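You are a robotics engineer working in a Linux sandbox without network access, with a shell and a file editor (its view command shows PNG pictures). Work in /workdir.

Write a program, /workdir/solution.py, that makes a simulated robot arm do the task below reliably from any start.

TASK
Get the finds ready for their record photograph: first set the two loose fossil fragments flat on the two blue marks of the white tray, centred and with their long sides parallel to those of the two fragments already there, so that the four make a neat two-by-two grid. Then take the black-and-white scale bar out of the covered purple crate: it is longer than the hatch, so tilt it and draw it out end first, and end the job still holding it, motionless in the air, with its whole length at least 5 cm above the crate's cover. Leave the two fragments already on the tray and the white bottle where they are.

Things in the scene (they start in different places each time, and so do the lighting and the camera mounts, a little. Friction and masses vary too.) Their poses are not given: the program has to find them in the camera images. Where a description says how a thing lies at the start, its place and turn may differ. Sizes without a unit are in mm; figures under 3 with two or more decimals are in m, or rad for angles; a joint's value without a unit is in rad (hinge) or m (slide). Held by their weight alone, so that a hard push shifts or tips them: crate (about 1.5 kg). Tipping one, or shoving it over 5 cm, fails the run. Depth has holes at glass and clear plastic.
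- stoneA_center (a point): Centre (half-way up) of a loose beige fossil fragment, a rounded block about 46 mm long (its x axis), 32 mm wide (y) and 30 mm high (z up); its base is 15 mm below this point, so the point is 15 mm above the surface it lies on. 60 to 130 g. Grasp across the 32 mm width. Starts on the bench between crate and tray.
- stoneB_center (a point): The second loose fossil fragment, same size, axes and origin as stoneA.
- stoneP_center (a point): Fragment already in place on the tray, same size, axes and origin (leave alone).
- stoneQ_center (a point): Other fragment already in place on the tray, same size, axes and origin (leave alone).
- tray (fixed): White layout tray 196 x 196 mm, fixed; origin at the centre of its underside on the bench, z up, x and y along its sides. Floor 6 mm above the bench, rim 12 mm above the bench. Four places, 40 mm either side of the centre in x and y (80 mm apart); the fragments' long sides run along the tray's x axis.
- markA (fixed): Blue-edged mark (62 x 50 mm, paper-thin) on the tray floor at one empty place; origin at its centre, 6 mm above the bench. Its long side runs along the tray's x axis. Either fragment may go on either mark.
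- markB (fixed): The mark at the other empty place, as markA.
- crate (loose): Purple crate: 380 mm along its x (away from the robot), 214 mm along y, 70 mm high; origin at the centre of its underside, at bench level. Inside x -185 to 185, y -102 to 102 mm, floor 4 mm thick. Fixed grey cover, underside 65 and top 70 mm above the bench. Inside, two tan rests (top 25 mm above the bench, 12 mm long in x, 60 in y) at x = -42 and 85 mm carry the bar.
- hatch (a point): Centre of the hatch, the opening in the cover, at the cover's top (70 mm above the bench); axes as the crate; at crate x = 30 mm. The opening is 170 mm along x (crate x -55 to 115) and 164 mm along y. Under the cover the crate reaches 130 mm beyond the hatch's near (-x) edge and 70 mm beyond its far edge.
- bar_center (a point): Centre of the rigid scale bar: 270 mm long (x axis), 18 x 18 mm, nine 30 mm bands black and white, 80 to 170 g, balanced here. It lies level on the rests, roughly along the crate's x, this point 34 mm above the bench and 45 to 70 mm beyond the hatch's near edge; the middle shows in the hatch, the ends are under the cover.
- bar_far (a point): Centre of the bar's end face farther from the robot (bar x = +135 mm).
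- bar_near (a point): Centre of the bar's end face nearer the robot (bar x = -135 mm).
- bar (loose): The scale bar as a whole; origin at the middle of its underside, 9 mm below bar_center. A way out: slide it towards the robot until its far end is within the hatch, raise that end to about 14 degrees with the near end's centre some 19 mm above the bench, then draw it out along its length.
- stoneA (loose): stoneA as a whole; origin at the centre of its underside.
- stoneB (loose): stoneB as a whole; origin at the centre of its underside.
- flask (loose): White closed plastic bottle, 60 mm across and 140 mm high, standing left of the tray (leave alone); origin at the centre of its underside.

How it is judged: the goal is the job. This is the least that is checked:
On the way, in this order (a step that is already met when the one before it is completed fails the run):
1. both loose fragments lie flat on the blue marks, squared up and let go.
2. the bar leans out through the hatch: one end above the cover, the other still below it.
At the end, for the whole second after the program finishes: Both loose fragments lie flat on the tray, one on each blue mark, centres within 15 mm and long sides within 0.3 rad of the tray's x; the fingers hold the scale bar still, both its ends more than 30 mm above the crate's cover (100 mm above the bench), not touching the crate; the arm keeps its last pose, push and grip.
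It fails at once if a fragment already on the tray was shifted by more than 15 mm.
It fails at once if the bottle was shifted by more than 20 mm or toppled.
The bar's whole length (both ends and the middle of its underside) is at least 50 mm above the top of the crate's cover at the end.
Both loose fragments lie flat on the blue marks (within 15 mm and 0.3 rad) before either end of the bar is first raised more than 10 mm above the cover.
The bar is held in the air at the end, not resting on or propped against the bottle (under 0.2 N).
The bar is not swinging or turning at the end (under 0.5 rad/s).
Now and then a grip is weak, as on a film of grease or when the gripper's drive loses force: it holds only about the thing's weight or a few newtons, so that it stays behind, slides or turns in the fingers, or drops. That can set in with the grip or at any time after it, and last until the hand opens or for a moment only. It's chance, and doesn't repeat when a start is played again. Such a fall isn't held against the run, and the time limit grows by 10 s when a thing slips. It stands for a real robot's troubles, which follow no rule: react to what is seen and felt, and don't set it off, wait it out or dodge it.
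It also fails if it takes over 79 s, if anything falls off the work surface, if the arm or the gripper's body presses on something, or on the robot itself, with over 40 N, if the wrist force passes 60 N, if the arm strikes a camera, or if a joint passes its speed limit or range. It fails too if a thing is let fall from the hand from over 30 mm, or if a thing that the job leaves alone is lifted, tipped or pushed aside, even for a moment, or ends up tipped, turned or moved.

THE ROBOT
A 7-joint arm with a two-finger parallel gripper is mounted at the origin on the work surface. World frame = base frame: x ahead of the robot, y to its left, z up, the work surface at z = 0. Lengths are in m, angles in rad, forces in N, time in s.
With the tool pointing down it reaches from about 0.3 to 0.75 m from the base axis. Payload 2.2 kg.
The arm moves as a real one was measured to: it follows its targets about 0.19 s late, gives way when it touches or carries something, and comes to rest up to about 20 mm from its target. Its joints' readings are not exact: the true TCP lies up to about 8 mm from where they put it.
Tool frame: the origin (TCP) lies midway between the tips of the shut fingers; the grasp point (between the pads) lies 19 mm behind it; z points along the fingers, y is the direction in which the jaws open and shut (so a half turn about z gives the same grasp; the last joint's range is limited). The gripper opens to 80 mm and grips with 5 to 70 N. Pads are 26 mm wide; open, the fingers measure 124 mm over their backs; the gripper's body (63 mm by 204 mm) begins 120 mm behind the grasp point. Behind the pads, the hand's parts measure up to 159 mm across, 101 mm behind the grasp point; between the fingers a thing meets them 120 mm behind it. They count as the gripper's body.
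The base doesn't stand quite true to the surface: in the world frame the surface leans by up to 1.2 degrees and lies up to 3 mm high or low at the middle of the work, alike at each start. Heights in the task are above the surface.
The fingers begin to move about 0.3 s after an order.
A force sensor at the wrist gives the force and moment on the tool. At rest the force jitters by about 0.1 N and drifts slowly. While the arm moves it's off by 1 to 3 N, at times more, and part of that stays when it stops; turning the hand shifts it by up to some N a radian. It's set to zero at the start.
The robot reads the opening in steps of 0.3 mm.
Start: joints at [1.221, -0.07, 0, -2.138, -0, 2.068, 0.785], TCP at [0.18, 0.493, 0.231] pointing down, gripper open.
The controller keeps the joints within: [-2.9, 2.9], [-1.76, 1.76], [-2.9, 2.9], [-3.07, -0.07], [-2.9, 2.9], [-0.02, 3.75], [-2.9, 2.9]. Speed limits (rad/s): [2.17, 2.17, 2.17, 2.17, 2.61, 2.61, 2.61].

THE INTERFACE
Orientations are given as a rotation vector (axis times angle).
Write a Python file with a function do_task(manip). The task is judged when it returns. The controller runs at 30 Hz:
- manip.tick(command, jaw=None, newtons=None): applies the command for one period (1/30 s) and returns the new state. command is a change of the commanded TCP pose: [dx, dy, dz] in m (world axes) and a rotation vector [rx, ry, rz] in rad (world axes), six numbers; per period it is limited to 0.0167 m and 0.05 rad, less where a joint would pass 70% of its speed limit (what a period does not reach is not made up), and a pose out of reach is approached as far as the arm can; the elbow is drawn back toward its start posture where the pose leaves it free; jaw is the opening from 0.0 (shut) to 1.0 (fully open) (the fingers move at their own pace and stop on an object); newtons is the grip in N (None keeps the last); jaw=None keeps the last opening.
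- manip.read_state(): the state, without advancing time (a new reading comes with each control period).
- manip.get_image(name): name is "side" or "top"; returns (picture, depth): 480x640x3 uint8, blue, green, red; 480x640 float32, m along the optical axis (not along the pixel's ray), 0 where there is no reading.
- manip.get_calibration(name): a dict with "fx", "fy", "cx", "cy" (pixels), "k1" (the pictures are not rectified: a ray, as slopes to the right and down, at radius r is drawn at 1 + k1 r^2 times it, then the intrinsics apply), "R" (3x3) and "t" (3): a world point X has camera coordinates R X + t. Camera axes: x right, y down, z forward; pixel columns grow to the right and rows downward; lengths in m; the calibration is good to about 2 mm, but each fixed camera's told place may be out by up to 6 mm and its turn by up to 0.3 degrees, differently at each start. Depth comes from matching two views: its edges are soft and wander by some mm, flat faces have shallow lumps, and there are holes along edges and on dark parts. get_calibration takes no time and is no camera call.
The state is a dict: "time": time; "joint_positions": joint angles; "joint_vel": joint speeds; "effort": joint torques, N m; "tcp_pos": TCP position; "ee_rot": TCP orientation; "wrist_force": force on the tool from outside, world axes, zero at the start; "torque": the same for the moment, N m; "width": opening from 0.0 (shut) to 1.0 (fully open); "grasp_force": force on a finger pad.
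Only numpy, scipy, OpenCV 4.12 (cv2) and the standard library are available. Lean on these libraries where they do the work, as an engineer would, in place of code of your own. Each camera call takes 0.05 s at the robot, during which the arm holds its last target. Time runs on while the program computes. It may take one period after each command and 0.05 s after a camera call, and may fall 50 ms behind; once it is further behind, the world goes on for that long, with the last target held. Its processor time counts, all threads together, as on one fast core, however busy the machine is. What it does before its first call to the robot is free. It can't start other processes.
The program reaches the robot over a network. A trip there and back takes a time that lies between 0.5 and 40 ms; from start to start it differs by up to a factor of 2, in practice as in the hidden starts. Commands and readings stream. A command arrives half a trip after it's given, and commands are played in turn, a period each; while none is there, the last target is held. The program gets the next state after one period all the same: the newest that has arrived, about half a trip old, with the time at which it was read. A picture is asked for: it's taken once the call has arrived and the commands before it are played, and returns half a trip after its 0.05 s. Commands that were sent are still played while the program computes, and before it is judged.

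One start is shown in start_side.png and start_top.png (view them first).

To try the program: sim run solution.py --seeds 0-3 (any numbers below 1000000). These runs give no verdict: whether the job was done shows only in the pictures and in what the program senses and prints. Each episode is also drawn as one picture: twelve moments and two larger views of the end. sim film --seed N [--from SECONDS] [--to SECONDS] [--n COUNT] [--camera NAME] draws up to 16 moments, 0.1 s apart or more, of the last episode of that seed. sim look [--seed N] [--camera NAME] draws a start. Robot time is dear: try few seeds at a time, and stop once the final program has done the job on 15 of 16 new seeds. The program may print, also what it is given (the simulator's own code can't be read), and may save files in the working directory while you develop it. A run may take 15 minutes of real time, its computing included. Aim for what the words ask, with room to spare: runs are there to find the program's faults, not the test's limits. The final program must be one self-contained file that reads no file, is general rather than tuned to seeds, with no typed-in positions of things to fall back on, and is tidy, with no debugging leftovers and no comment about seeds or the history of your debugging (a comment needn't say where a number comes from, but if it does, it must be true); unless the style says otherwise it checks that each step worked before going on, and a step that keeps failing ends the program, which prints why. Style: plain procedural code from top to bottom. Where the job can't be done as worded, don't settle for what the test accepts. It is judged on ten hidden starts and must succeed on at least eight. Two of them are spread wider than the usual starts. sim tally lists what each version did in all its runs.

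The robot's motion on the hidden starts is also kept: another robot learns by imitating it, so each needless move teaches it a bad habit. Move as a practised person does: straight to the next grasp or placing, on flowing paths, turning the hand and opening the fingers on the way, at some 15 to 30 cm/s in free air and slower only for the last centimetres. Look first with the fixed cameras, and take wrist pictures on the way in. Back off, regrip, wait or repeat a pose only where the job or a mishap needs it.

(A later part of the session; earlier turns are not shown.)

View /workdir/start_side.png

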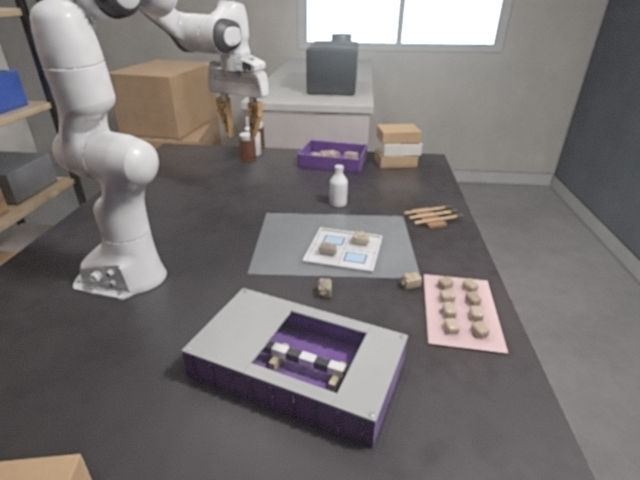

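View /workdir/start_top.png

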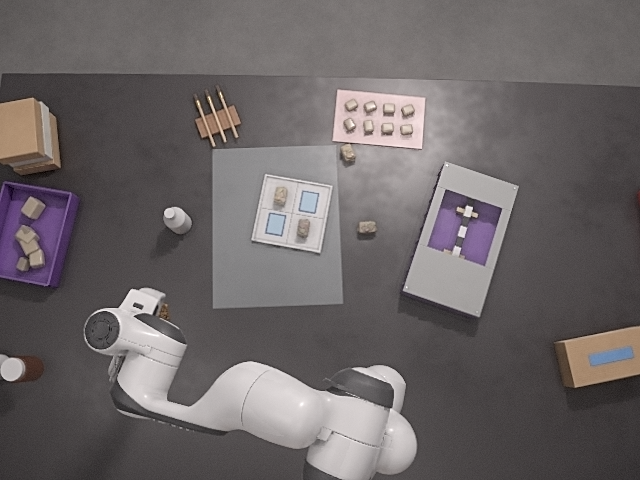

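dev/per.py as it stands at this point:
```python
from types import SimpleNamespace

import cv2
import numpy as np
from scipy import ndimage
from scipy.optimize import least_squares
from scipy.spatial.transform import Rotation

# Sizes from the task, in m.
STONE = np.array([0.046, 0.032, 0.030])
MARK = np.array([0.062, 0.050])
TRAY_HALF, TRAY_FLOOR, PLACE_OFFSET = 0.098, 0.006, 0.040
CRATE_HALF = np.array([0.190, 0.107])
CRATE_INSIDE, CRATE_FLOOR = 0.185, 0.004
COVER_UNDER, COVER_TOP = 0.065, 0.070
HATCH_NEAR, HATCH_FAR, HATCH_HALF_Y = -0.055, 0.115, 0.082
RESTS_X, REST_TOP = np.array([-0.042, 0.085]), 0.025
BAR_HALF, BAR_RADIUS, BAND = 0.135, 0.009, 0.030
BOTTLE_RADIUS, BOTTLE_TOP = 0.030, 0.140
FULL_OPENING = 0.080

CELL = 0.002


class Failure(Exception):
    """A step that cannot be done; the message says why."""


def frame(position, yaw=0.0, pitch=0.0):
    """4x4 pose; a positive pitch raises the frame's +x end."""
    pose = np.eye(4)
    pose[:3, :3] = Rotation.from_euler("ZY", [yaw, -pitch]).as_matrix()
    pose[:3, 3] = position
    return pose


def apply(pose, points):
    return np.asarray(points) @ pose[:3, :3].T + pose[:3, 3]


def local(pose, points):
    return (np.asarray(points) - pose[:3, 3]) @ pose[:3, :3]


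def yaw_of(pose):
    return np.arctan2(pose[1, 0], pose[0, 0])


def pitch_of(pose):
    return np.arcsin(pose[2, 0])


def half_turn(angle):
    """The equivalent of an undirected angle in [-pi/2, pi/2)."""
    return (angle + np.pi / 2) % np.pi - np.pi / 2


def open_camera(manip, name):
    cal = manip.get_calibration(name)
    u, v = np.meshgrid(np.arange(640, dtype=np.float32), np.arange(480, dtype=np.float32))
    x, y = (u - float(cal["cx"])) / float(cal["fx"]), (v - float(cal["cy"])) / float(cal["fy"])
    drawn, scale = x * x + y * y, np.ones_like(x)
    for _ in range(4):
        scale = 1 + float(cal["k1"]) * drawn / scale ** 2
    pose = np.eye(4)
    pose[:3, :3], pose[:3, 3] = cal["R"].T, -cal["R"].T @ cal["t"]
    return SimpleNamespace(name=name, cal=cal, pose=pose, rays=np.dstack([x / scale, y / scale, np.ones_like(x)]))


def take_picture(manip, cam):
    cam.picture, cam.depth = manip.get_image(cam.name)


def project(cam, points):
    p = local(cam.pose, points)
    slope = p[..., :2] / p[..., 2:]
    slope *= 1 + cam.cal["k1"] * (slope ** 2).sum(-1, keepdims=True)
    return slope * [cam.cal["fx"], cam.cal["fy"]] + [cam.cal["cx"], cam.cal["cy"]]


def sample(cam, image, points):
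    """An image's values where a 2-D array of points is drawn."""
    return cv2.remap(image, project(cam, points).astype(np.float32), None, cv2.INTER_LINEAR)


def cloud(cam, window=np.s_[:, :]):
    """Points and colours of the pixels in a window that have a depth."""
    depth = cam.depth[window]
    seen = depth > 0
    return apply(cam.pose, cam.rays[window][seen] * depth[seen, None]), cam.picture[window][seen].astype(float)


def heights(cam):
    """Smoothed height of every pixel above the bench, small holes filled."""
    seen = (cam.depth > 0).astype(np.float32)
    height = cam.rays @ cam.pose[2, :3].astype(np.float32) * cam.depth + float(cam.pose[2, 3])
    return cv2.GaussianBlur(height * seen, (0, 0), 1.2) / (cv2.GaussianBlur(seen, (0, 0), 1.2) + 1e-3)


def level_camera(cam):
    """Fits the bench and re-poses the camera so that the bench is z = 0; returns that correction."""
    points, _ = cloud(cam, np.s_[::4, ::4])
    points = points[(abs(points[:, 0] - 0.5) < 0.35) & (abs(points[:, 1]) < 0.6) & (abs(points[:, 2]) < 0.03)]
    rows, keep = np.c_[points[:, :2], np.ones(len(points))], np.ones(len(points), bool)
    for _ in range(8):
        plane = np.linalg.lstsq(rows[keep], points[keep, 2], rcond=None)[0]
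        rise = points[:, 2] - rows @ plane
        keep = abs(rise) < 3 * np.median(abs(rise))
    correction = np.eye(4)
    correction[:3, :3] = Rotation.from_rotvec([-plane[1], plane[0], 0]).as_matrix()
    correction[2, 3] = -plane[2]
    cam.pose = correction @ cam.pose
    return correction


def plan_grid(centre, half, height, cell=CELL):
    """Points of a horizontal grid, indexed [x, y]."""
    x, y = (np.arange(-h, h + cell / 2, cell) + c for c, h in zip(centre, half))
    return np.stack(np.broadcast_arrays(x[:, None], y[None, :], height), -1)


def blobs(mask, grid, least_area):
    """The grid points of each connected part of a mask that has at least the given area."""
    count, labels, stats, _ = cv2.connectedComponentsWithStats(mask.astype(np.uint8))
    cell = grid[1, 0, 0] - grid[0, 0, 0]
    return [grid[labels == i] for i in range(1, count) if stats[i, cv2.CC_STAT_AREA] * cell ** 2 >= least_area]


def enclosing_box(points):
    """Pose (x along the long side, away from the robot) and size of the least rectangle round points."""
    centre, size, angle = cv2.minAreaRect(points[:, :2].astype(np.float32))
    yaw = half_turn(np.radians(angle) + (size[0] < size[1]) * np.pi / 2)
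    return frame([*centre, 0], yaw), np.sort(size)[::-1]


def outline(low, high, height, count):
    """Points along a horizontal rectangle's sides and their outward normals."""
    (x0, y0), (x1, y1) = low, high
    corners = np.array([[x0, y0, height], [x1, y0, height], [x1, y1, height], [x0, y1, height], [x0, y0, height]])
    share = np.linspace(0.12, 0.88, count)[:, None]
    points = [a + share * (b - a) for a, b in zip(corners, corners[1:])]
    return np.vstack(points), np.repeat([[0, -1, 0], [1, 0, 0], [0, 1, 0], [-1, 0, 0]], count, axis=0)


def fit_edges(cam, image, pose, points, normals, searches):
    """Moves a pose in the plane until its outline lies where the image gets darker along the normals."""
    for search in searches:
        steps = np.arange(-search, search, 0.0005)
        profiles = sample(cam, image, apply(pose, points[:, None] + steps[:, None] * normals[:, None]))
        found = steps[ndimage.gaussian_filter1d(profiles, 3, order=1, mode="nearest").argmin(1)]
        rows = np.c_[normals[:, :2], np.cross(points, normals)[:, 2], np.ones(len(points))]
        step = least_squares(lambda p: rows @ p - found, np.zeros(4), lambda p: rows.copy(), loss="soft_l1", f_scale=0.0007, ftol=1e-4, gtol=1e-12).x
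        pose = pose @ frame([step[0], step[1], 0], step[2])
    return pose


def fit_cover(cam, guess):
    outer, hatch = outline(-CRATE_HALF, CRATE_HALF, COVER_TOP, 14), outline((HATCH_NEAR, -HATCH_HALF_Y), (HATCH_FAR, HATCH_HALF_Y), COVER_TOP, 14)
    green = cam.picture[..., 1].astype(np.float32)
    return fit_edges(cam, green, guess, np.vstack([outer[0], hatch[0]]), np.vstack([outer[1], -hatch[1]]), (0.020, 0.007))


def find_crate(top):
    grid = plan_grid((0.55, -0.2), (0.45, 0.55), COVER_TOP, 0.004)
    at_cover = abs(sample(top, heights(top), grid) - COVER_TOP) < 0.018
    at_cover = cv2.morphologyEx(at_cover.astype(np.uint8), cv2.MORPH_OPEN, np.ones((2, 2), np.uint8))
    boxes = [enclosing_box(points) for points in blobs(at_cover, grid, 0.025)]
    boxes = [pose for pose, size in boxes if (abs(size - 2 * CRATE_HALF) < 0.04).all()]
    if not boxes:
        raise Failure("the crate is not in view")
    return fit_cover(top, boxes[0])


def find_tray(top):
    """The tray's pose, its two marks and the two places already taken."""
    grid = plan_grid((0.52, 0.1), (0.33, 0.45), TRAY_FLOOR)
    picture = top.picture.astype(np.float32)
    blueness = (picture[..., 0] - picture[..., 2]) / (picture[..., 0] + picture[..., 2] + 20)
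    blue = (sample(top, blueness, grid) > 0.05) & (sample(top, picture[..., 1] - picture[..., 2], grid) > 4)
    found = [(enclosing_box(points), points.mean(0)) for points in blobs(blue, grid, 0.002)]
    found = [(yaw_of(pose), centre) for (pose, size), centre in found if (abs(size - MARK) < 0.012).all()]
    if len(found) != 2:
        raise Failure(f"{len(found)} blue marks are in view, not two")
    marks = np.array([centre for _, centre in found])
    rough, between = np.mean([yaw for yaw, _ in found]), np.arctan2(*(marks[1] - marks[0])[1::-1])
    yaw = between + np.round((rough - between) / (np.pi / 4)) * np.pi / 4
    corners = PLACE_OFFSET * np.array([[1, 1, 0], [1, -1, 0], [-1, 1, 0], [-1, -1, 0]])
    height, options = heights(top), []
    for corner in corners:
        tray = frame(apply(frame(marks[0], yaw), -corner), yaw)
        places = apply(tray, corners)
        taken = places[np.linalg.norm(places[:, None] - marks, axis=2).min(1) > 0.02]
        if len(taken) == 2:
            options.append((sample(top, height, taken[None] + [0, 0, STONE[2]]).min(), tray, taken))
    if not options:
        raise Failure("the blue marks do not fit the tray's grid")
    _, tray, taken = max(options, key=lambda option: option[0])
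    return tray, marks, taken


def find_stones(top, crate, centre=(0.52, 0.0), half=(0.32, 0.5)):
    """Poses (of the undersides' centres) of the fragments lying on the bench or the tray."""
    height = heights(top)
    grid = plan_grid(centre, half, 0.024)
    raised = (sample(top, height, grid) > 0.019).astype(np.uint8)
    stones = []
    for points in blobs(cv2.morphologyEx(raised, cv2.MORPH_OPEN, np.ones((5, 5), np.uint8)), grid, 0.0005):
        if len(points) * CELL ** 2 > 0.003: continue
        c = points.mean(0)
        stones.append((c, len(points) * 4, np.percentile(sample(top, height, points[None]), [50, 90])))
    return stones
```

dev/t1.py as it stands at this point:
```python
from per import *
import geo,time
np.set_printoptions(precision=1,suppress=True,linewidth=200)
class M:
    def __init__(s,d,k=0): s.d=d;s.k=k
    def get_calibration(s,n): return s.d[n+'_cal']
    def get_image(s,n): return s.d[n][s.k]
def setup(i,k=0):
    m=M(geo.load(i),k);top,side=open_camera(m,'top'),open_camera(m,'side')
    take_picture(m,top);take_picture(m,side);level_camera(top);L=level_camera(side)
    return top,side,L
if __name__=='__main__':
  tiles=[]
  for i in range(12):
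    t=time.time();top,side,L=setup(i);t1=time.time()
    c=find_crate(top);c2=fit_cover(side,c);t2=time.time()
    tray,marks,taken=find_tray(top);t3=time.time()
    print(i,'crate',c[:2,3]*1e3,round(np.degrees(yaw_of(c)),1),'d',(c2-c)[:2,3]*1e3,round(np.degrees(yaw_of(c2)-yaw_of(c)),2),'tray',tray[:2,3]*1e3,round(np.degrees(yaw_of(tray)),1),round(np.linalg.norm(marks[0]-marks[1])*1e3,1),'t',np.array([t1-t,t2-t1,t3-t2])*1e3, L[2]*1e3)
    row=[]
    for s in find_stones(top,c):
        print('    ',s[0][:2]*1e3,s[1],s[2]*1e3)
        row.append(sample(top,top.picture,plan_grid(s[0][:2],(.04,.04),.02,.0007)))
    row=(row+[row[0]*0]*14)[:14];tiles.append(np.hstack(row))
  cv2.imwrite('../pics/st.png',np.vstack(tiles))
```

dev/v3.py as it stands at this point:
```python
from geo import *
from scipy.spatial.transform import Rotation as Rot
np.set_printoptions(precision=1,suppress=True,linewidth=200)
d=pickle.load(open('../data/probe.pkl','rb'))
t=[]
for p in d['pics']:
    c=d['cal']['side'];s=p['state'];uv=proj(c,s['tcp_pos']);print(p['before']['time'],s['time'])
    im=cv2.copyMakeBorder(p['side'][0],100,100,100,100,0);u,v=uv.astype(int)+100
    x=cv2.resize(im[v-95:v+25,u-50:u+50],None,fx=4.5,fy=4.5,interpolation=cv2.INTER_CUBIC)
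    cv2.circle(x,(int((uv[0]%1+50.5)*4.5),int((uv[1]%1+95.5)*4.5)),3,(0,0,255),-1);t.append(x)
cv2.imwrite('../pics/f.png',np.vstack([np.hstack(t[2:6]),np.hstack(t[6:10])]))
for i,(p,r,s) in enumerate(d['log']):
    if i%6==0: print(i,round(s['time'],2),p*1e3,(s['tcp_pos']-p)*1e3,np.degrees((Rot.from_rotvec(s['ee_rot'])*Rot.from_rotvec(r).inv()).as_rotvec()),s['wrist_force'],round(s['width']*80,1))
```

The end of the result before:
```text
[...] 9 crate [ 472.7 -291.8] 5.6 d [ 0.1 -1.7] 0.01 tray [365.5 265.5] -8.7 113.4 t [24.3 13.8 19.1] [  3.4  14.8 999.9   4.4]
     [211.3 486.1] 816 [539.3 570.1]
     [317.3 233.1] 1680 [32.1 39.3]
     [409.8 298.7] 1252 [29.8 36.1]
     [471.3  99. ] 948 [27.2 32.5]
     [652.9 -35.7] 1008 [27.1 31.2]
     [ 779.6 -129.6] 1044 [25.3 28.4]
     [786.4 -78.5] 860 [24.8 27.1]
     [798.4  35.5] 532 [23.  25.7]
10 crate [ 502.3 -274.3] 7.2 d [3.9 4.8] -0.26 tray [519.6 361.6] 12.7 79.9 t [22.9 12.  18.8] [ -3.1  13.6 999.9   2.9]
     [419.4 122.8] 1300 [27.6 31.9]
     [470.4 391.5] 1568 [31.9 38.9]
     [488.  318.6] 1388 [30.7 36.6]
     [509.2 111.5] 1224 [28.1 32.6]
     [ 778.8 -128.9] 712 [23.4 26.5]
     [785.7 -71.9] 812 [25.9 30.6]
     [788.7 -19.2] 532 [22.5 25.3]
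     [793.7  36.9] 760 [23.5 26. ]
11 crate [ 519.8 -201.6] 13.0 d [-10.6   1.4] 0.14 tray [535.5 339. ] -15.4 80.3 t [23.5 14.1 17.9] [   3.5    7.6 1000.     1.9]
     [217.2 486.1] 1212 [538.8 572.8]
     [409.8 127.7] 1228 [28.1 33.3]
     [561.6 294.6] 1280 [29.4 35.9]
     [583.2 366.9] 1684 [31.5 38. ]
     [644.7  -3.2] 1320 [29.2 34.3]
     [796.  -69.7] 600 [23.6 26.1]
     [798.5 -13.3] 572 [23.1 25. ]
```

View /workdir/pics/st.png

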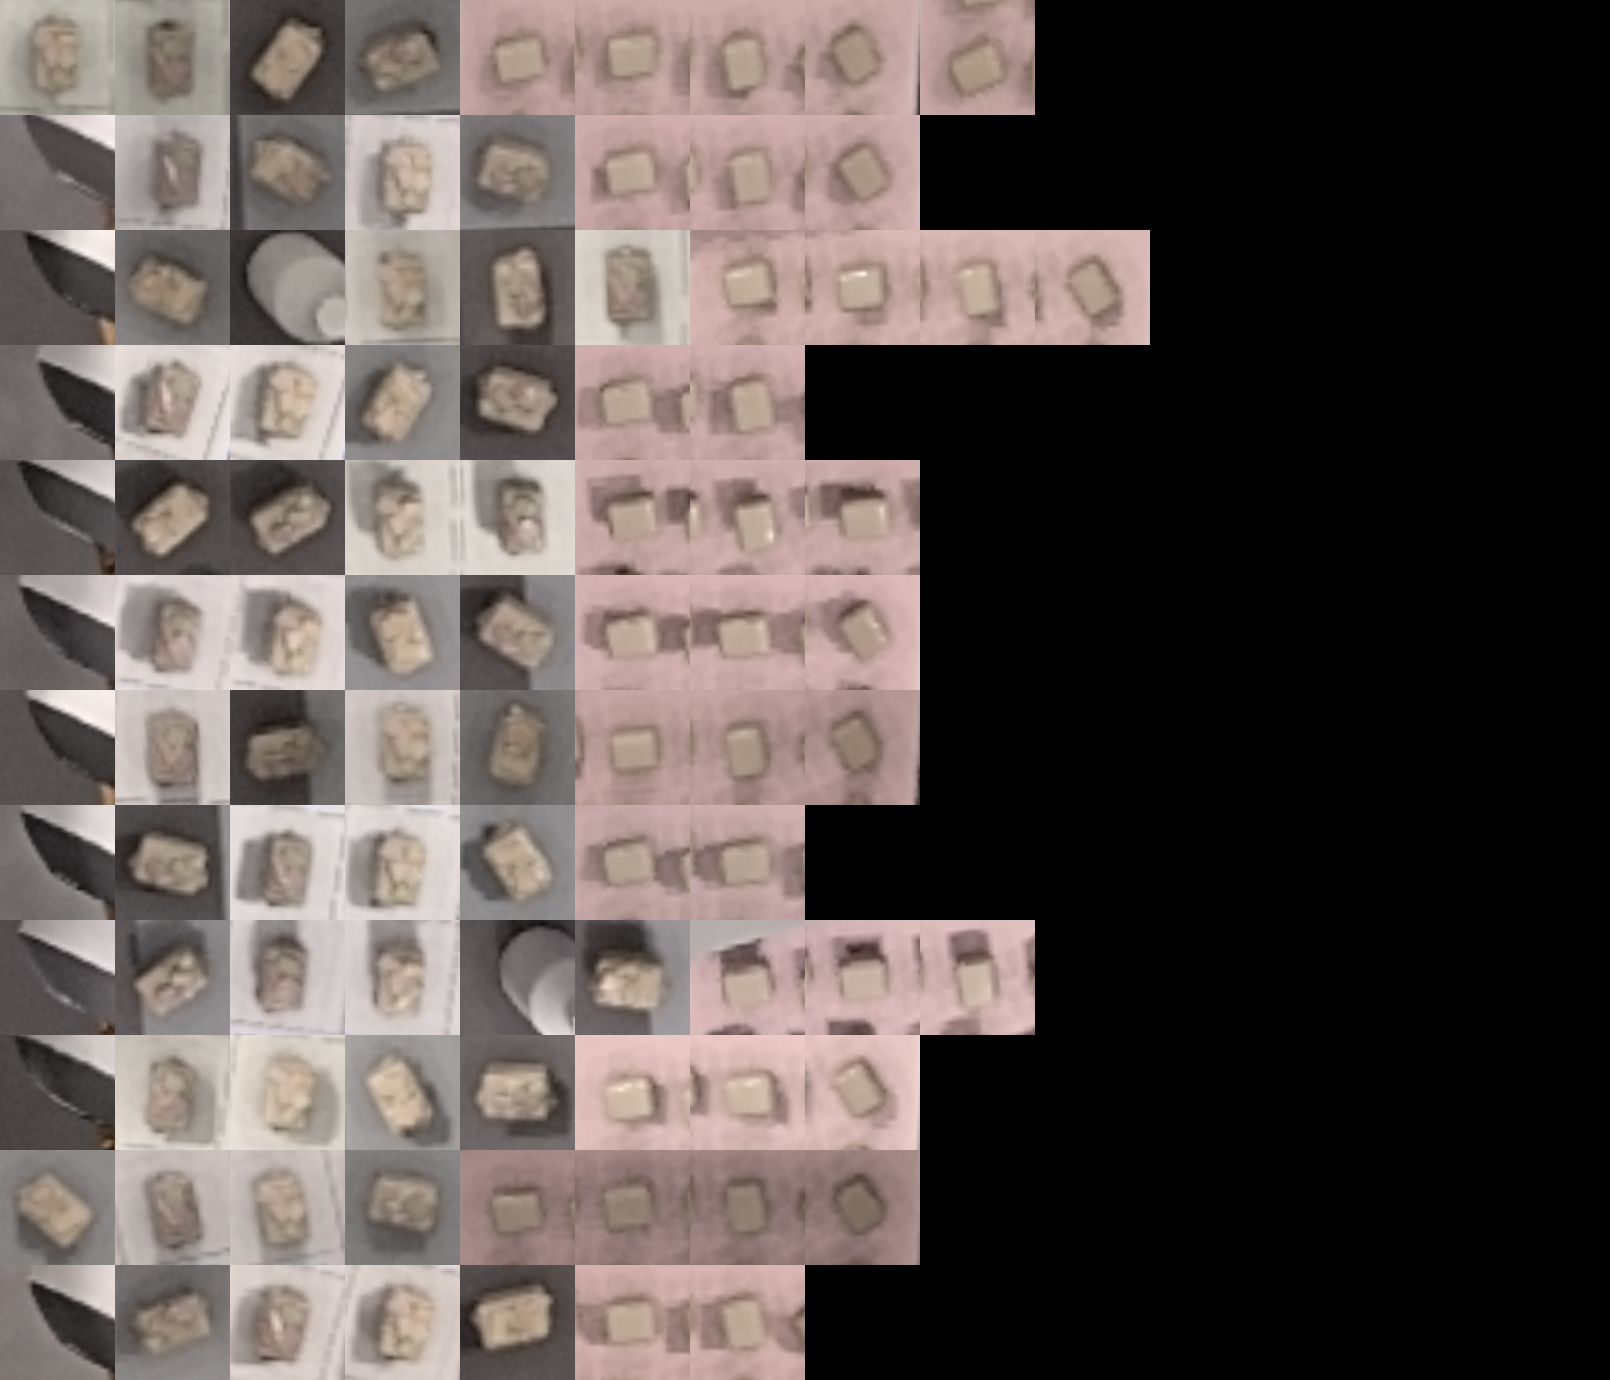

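```bash
cd /workdir/dev; python3 - <<'E'
s=open('per.py').read()
s=s[:s.index('def find_stones')]
s+='''def fit_stone(top, height, warmth, rough):
    """Matches a turned block to the height and colour round a rough place; returns its pose and the match."""
    grid, window = plan_grid(rough, (0.052, 0.052), 0.021), plan_grid((0, 0), (0.038, 0.038), 0)
    maps = sample(top, height, grid), sample(top, warmth, grid)
    yaws, scores = np.radians(np.arange(-90, 90, 5)), []
    for yaw in yaws:
        outside = (abs(local(frame([0, 0, 0], yaw), window)[..., :2]) - STONE[:2] / 2).max(-1)
        block = np.clip(0.5 - outside / 0.006, 0, 1).astype(np.float32)
        scores.append(sum(cv2.matchTemplate(m, block, cv2.TM_CCOEFF_NORMED) for m in maps) / 2)
    scores = np.array(scores)
    weight = np.maximum(scores - scores.max() + 0.02, 0)
    shift = (np.array(ndimage.center_of_mass(weight)[1:]) - (scores.shape[1] - 1) / 2) * CELL
    yaw = np.angle(weight.sum((1, 2)) @ np.exp(2j * yaws)) / 2
    return frame([*(rough[:2] + shift), 0], yaw), scores.max()


def find_stones(top, tray, taken):
    """Poses (of their undersides) of the fragments lying about, the tray's first two left out."""
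    height, picture = heights(top), top.picture.astype(np.float32)
    warmth = np.clip((picture[..., 2] - picture[..., 0]) / (picture[..., 2] + picture[..., 0] + 20), -0.02, 0.15)
    pinkness = (picture[..., 2] - picture[..., 1]) / (picture[..., 2] + picture[..., 1] + 20)
    grid = plan_grid((0.52, 0.08), (0.30, 0.50), 0.024, 0.004)
    relief = ndimage.gaussian_filter(np.clip(sample(top, height, grid), 0, 0.1), 2)
    peaks = (relief == ndimage.maximum_filter(relief, 7)) & (relief > 0.017) & (relief < 0.045)
    ring = 0.034 * np.array([[[np.cos(a), np.sin(a), 0] for a in np.arange(24) * np.pi / 12]])
    stones = []
    for rough in grid[peaks]:
        if np.median(sample(top, pinkness, rough * [1, 1, 0] + ring)) > 0.05 or np.linalg.norm(taken[:, :2] - rough[:2], axis=1).min() < 0.02:
            continue
        pose, match = fit_stone(top, height, warmth, rough)
        pose[2, 3] = TRAY_FLOOR * (abs(local(tray, pose[:3, 3])[:2]).max() < TRAY_HALF)
        if match > 0.3 and all(np.linalg.norm(pose[:2, 3] - other[:2, 3]) > 0.025 for _, other in stones):
            stones.append((match, pose))
    return sorted(stones, key=lambda stone: -stone[0])


def find_bottle(top, tray):
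    grid = plan_grid((0.52, tray[1, 3] + 0.22), (0.30, 0.22), 0.115, 0.004)
    height = sample(top, heights(top), grid)
    white = sample(top, top.picture, grid).astype(float)
    tall = (height > 0.085) & (height < 0.16) & (np.ptp(white, axis=2) < 0.2 * white.max(2))
    found = [points.mean(0) for points in blobs(cv2.morphologyEx(tall.astype(np.uint8), cv2.MORPH_OPEN, np.ones((5, 5), np.uint8)), grid, 0.001)]
    return found


def box_distance(offsets):
    """Signed distance to a box, given how far a point lies beyond its faces along each axis."""
    return np.linalg.norm(np.maximum(offsets, 0), axis=-1) + np.minimum(offsets.max(-1), 0)


def hand_distance(points, opening, shape=(0.0095, 0.0135, 0.002, 0.022, 0.036, 0.019, 0.101, 0.006)):
    """Signed distance of points in the tool frame from the two wedge fingers and the gripper's body."""
    x, y, back = abs(points[:, 0]), abs(points[:, 1]), -points[:, 2]
    thickness = np.interp(back, [0, 0.03, 0.08, 0.12], [shape[2], shape[3], shape[4], shape[4]])
    finger = np.c_[x - np.interp(back, [0, 0.12], shape[:2]), abs(y - opening / 2 - thickness / 2) - thickness / 2, abs(back - 0.06) - 0.06]
    body = np.c_[x - shape[5], y - shape[6], 0.139 - back] + shape[7]
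    return np.minimum(box_distance(finger), box_distance(body) - shape[7])


def window_round(cam, points):
    pixels = project(cam, points)
    (u0, v0), (u1, v1) = np.clip([pixels.min(0), pixels.max(0) + 1], 0, [640, 480]).astype(int)
    return np.s_[v0:v1, u0:u1]
'''
open('per.py','w').write(s)
E
cat > t2.py <<'E'
from t1 import *
tiles=[]
for i in range(12):
  row=[]
  for k in range(3):
    top,side,L=setup(i,k);tray,marks,taken=find_tray(top);t=time.time()
    st=find_stones(top,tray,taken);t=time.time()-t
    st=sorted(st[:2],key=lambda s:s[1][0,3])+st[2:]
    print(i,k,round(t*1e3),[(round(float(m),2),(p[:2,3]*1e3).round(1).tolist(),round(np.degrees(yaw_of(p)))) for m,p in st],np.array(find_bottle(top,tray))[:,:2].ravel()*1e3)
    for m,p in st[:2]:
        im=sample(top,top.picture,plan_grid(p[:2,3],(.04,.04),.021,.0005))
        q=(apply(p,[[.023,.016,0],[-.023,.016,0],[-.023,-.016,0],[.023,-.016,0]])-p[:3,3])[:,1::-1]/.0005+80
        cv2.polylines(im,[q.astype(np.int32)],True,(0,255,0));row.append(im)
  tiles.append(np.hstack(row))
cv2.imwrite('../pics/st.png',np.hstack([np.vstack(tiles[:6]),np.vstack(tiles[6:])]))
E
python3 t2.py
cat > t3.py <<'E'
from t1 import *
import pickle,itertools
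d=pickle.load(open('../data/probe.pkl','rb'))
class M2:
    def get_calibration(s,n): return d['cal'][n]
side=open_camera(M2(),'side');S=[]
for p in d['pics']:
    side.picture,side.depth=p['side'];s=p['state'];T=np.eye(4);T[:3,:3]=Rotation.from_rotvec(s['ee_rot']).as_matrix();T[:3,3]=s['tcp_pos']
    P,c=cloud(side);L=local(T,P);m=(abs(L[:,0])<.045)&(abs(L[:,1])<.125)&(L[:,2]<.01)&(L[:,2]>-.18)
    L=L[m];L=L[::max(1,len(L)//900)];S.append((L,s['width']*.08,T))
sh0=np.array((0.0095, 0.0135, 0.002, 0.022, 0.036, 0.019, 0.101, 0.006))
def res(x): return np.concatenate([hand_distance(L-x[8+3*i:11+3*i]@T[:3,:3],w,x[:8]) for i,(L,w,T) in enumerate(S)])*1e3
for sh in (sh0,None):
  if sh is None:
    x=least_squares(res,np.r_[sh0,np.zeros(3*len(S))],loss='cauchy',f_scale=2,x_scale=1e-3).x;sh=x[:8];print(sh*1e3)
  for L,w,T in S:
    out=[]
    for x0 in ([0,0,0],[.012,-.012,.01],[-.012,.012,-.01]):
        r=least_squares(lambda x:hand_distance(L-x@T[:3,:3],w,sh)*1e3,np.array(x0)+1e-4,loss='cauchy',f_scale=2,x_scale=1e-3);out.append(r.x*1e3)
    print(T[:3,3]*1e3,len(L),*out,np.median(abs(r.fun)).round(2))
E
python3 t3.py
```

View /workdir/pics/st.png

```text
0 0 57 [(0.82, [543.5, -12.4], -39), (0.9, [682.6, 179.7], -68)] [435.8 525.2]
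0 1 53 [(0.84, [541.8, -13.6], -34), (0.9, [683.1, 180.1], -67)] [437.2 522.6]
0 2 55 [(0.84, [541.3, -12.1], -40), (0.91, [682.9, 179.6], -68)] [436.4 525.9]
1 0 57 [(0.93, [422.6, 89.1], 60), (0.89, [689.4, 135.5], 65)] [478.4 557.6]
1 1 55 [(0.92, [423.2, 88.6], 61), (0.88, [689.4, 136.1], 68)] [478.1 556.2]
1 2 53 [(0.91, [423.0, 88.5], 60), (0.88, [688.9, 135.4], 65)] [477.9 557.5]
2 0 53 [(0.93, [385.5, 177.7], 63), (0.83, [570.8, -46.8], 11)] [463.8 478.7]
2 1 54 [(0.92, [385.1, 176.3], 63), (0.84, [569.9, -47.4], 14)] [464.9 479.1]
2 2 56 [(0.91, [385.2, 178.1], 64), (0.84, [570.3, -47.1], 14)] [466.3 477.9]
3 0 55 [(0.89, [534.0, 141.6], -30), (0.79, [570.5, 0.9], 72)] [487.3 562.7]
3 1 57 [(0.9, [534.0, 140.9], -28), (0.79, [570.1, 2.9], 71)] [488.5 563.8]
3 2 55 [(0.92, [533.4, 140.4], -30), (0.8, [571.6, 1.3], 76)] [488.3 563. ]
4 0 57 [(0.84, [464.2, -40.5], -51), (0.84, [538.6, -10.6], -60)] [521.7 529.2]
4 1 54 [(0.85, [462.7, -39.8], -52), (0.82, [538.9, -8.2], -59)] [521.  530.7]
4 2 54 [(0.85, [464.5, -41.7], -48), (0.81, [539.5, -6.5], -59)] [523.3 532.5]
5 0 53 [(0.93, [558.4, 166.3], 24), (0.84, [633.6, 60.2], 55)] [524.6 584.9]
5 1 52 [(0.93, [557.9, 165.9], 24), (0.84, [633.1, 59.6], 60)] [526.6 585.4]
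5 2 58 [(0.93, [558.2, 165.2], 23), (0.85, [632.3, 59.0], 54)] [525.1 584.7]
6 0 54 [(0.85, [457.3, 39.8], -87), (0.93, [541.4, 165.1], -10)] [446.  580.9]
6 1 53 [(0.84, [458.8, 39.9], -79), (0.93, [539.5, 166.4], -11)] [445.4 580. ]
6 2 54 [(0.83, [459.6, 40.2], -77), (0.91, [538.0, 166.6], -10)] [445.6 581.2]
7 0 56 [(0.83, [420.5, 19.1], 85), (0.93, [494.6, 162.5], 34)] [522.6 572.2]
7 1 54 [(0.84, [420.0, 18.5], 86), (0.93, [493.3, 161.9], 32)] [524.  573.4]
7 2 54 [(0.82, [421.9, 20.9], 81), (0.92, [495.5, 162.3], 33)] [522.6 573.1]
8 0 53 [(0.91, [444.9, 77.3], -54), (0.86, [648.2, 55.5], 84)] [562.9 511.3]
8 1 53 [(0.91, [443.9, 78.1], -58), (0.87, [648.7, 54.1], 85)] [561.2 509.3]
8 2 54 [(0.9, [445.2, 77.4], -55), (0.85, [649.4, 54.5], 86)] [561.5 508.7]
9 0 55 [(0.93, [472.9, 98.3], 28), (0.85, [652.7, -34.4], 82)] [466.6 531.4]
9 1 52 [(0.92, [472.5, 98.9], 30), (0.84, [653.8, -35.2], 78)] [464.4 528.8]
9 2 54 [(0.92, [474.4, 99.4], 27), (0.85, [652.3, -33.9], 88)] [468.  531.1]
10 0 54 [(0.92, [420.9, 122.3], 49), (0.91, [507.9, 111.4], 78)] [583.2 550.3]
10 1 53 [(0.9, [419.8, 122.6], 49), (0.92, [507.8, 111.9], 78)] [586.1 549. ]
10 2 52 [(0.93, [422.2, 121.2], 49), (0.92, [506.9, 112.1], 78)] [586.7 550.3]
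11 0 53 [(0.92, [409.4, 127.0], -72), (0.81, [644.1, -4.0], -63)] [468.2 539.3]
11 1 52 [(0.92, [409.5, 126.5], -72), (0.81, [646.0, -5.6], -75)] [468.  541.8]
11 2 53 [(0.92, [410.5, 126.5], -71), (0.81, [644.6, -3.4], -81)] [467.9 539.7]
[179.7 492.7 228.8] 1499 [-1.  -0.7  0.6] [-1.  -0.8  0.8] [-1.2 -0.7  0.4] 2.72
[442.5  48.  218.1] 898 [-1.3  0.8 -1.4] [-1.3  0.8 -1.4] [-1.3  0.8 -1.4] 1.53
[447.2  48.6  79.1] 829 [-1.4 -0.7 -3.7] [-1.4 -0.7 -3.7] [-1.4 -0.6 -3.7] 1.63
[447.2  48.9  79.2] 1133 [-0.3  0.4 -2.3] [-0.3  0.4 -2.3] [-0.3  0.4 -2.3] 1.3
[447.2  49.3  79.2] 1185 [-3.5  0.5 -2.5] [-3.5  0.5 -2.5] [-3.6  0.5 -2.5] 1.62
[617.7  -0.4  77.5] 1000 [-1.7  0.1 -4.2] [-1.7  0.1 -4.2] [-1.7  0.1 -4.4] 1.48
[501.4 202.7  74.3] 965 [-0.9 -1.2 -5.7] [-0.9 -1.2 -5.7] [-0.9 -1.2 -5.8] 1.8
[ 498.6 -299.1  116.7] 1700 [ 1.9  2.2 -3.2] [ 1.9  2.2 -3.2] [ 1.9  2.2 -3.2] 1.22
[ 504.2 -297.1  295.7] 1172 [ 3.5  2.5 -3.7] [ 3.5  2.5 -3.7] [ 3.5  2.5 -3.7] 1.22
[ 502.5 -294.8  294.8] 902 [ 0.6  3.  -3.1] [  6.7 -20.2  23.8] [ 0.6  3.  -3.1] 1.2
[  9.7  12.9   4.4  18.7  38.2  18.6  99.9 -31. ]
[179.7 492.7 228.8] 1499 [-0.7 -1.2  1.3] [-0.6 -1.2  1.8] [-1.3 -0.8 -2.7] 2.73
[442.5  48.  218.1] 898 [-1.3  0.9 -2.3] [-1.3  0.9 -2.3] [-1.3  0.9 -2.3] 1.52
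[447.2  48.6  79.1] 829 [-1.3 -0.9 -4.2] [-1.3 -0.9 -4.2] [-1.3 -0.9 -4.2] 1.41
[447.2  48.9  79.2] 1133 [-0.4  0.  -2.6] [-0.4  0.  -2.6] [-0.5  0.1 -3.1] 1.31
[447.2  49.3  79.2] 1185 [-3.6  0.1 -2.4] [-3.6  0.1 -2.4] [-3.7  0.1 -2.4] 1.6
[617.7  -0.4  77.5] 1000 [-1.4 -0.  -2. ] [-1.4 -0.  -2. ] [-1.4 -0.  -2.2] 1.28
[501.4 202.7  74.3] 965 [-1.1 -1.3 -5.9] [-1.1 -1.3 -5.9] [-1.1 -1.3 -5.9] 1.55
[ 498.6 -299.1  116.7] 1700 [ 1.8  1.9 -4. ] [ 1.8  1.9 -4. ] [ 1.8  1.9 -4. ] 0.94
[ 504.2 -297.1  295.7] 1172 [ 3.4  2.2 -4.8] [ 3.4  2.2 -4.8] [ 3.4  2.2 -4.9] 1.05
[ 502.5 -294.8  294.8] 902 [ 1.2  2.7 -2.6] [  7.7 -19.9  22.7] [ 1.2  2.7 -2.6] 1.23
```

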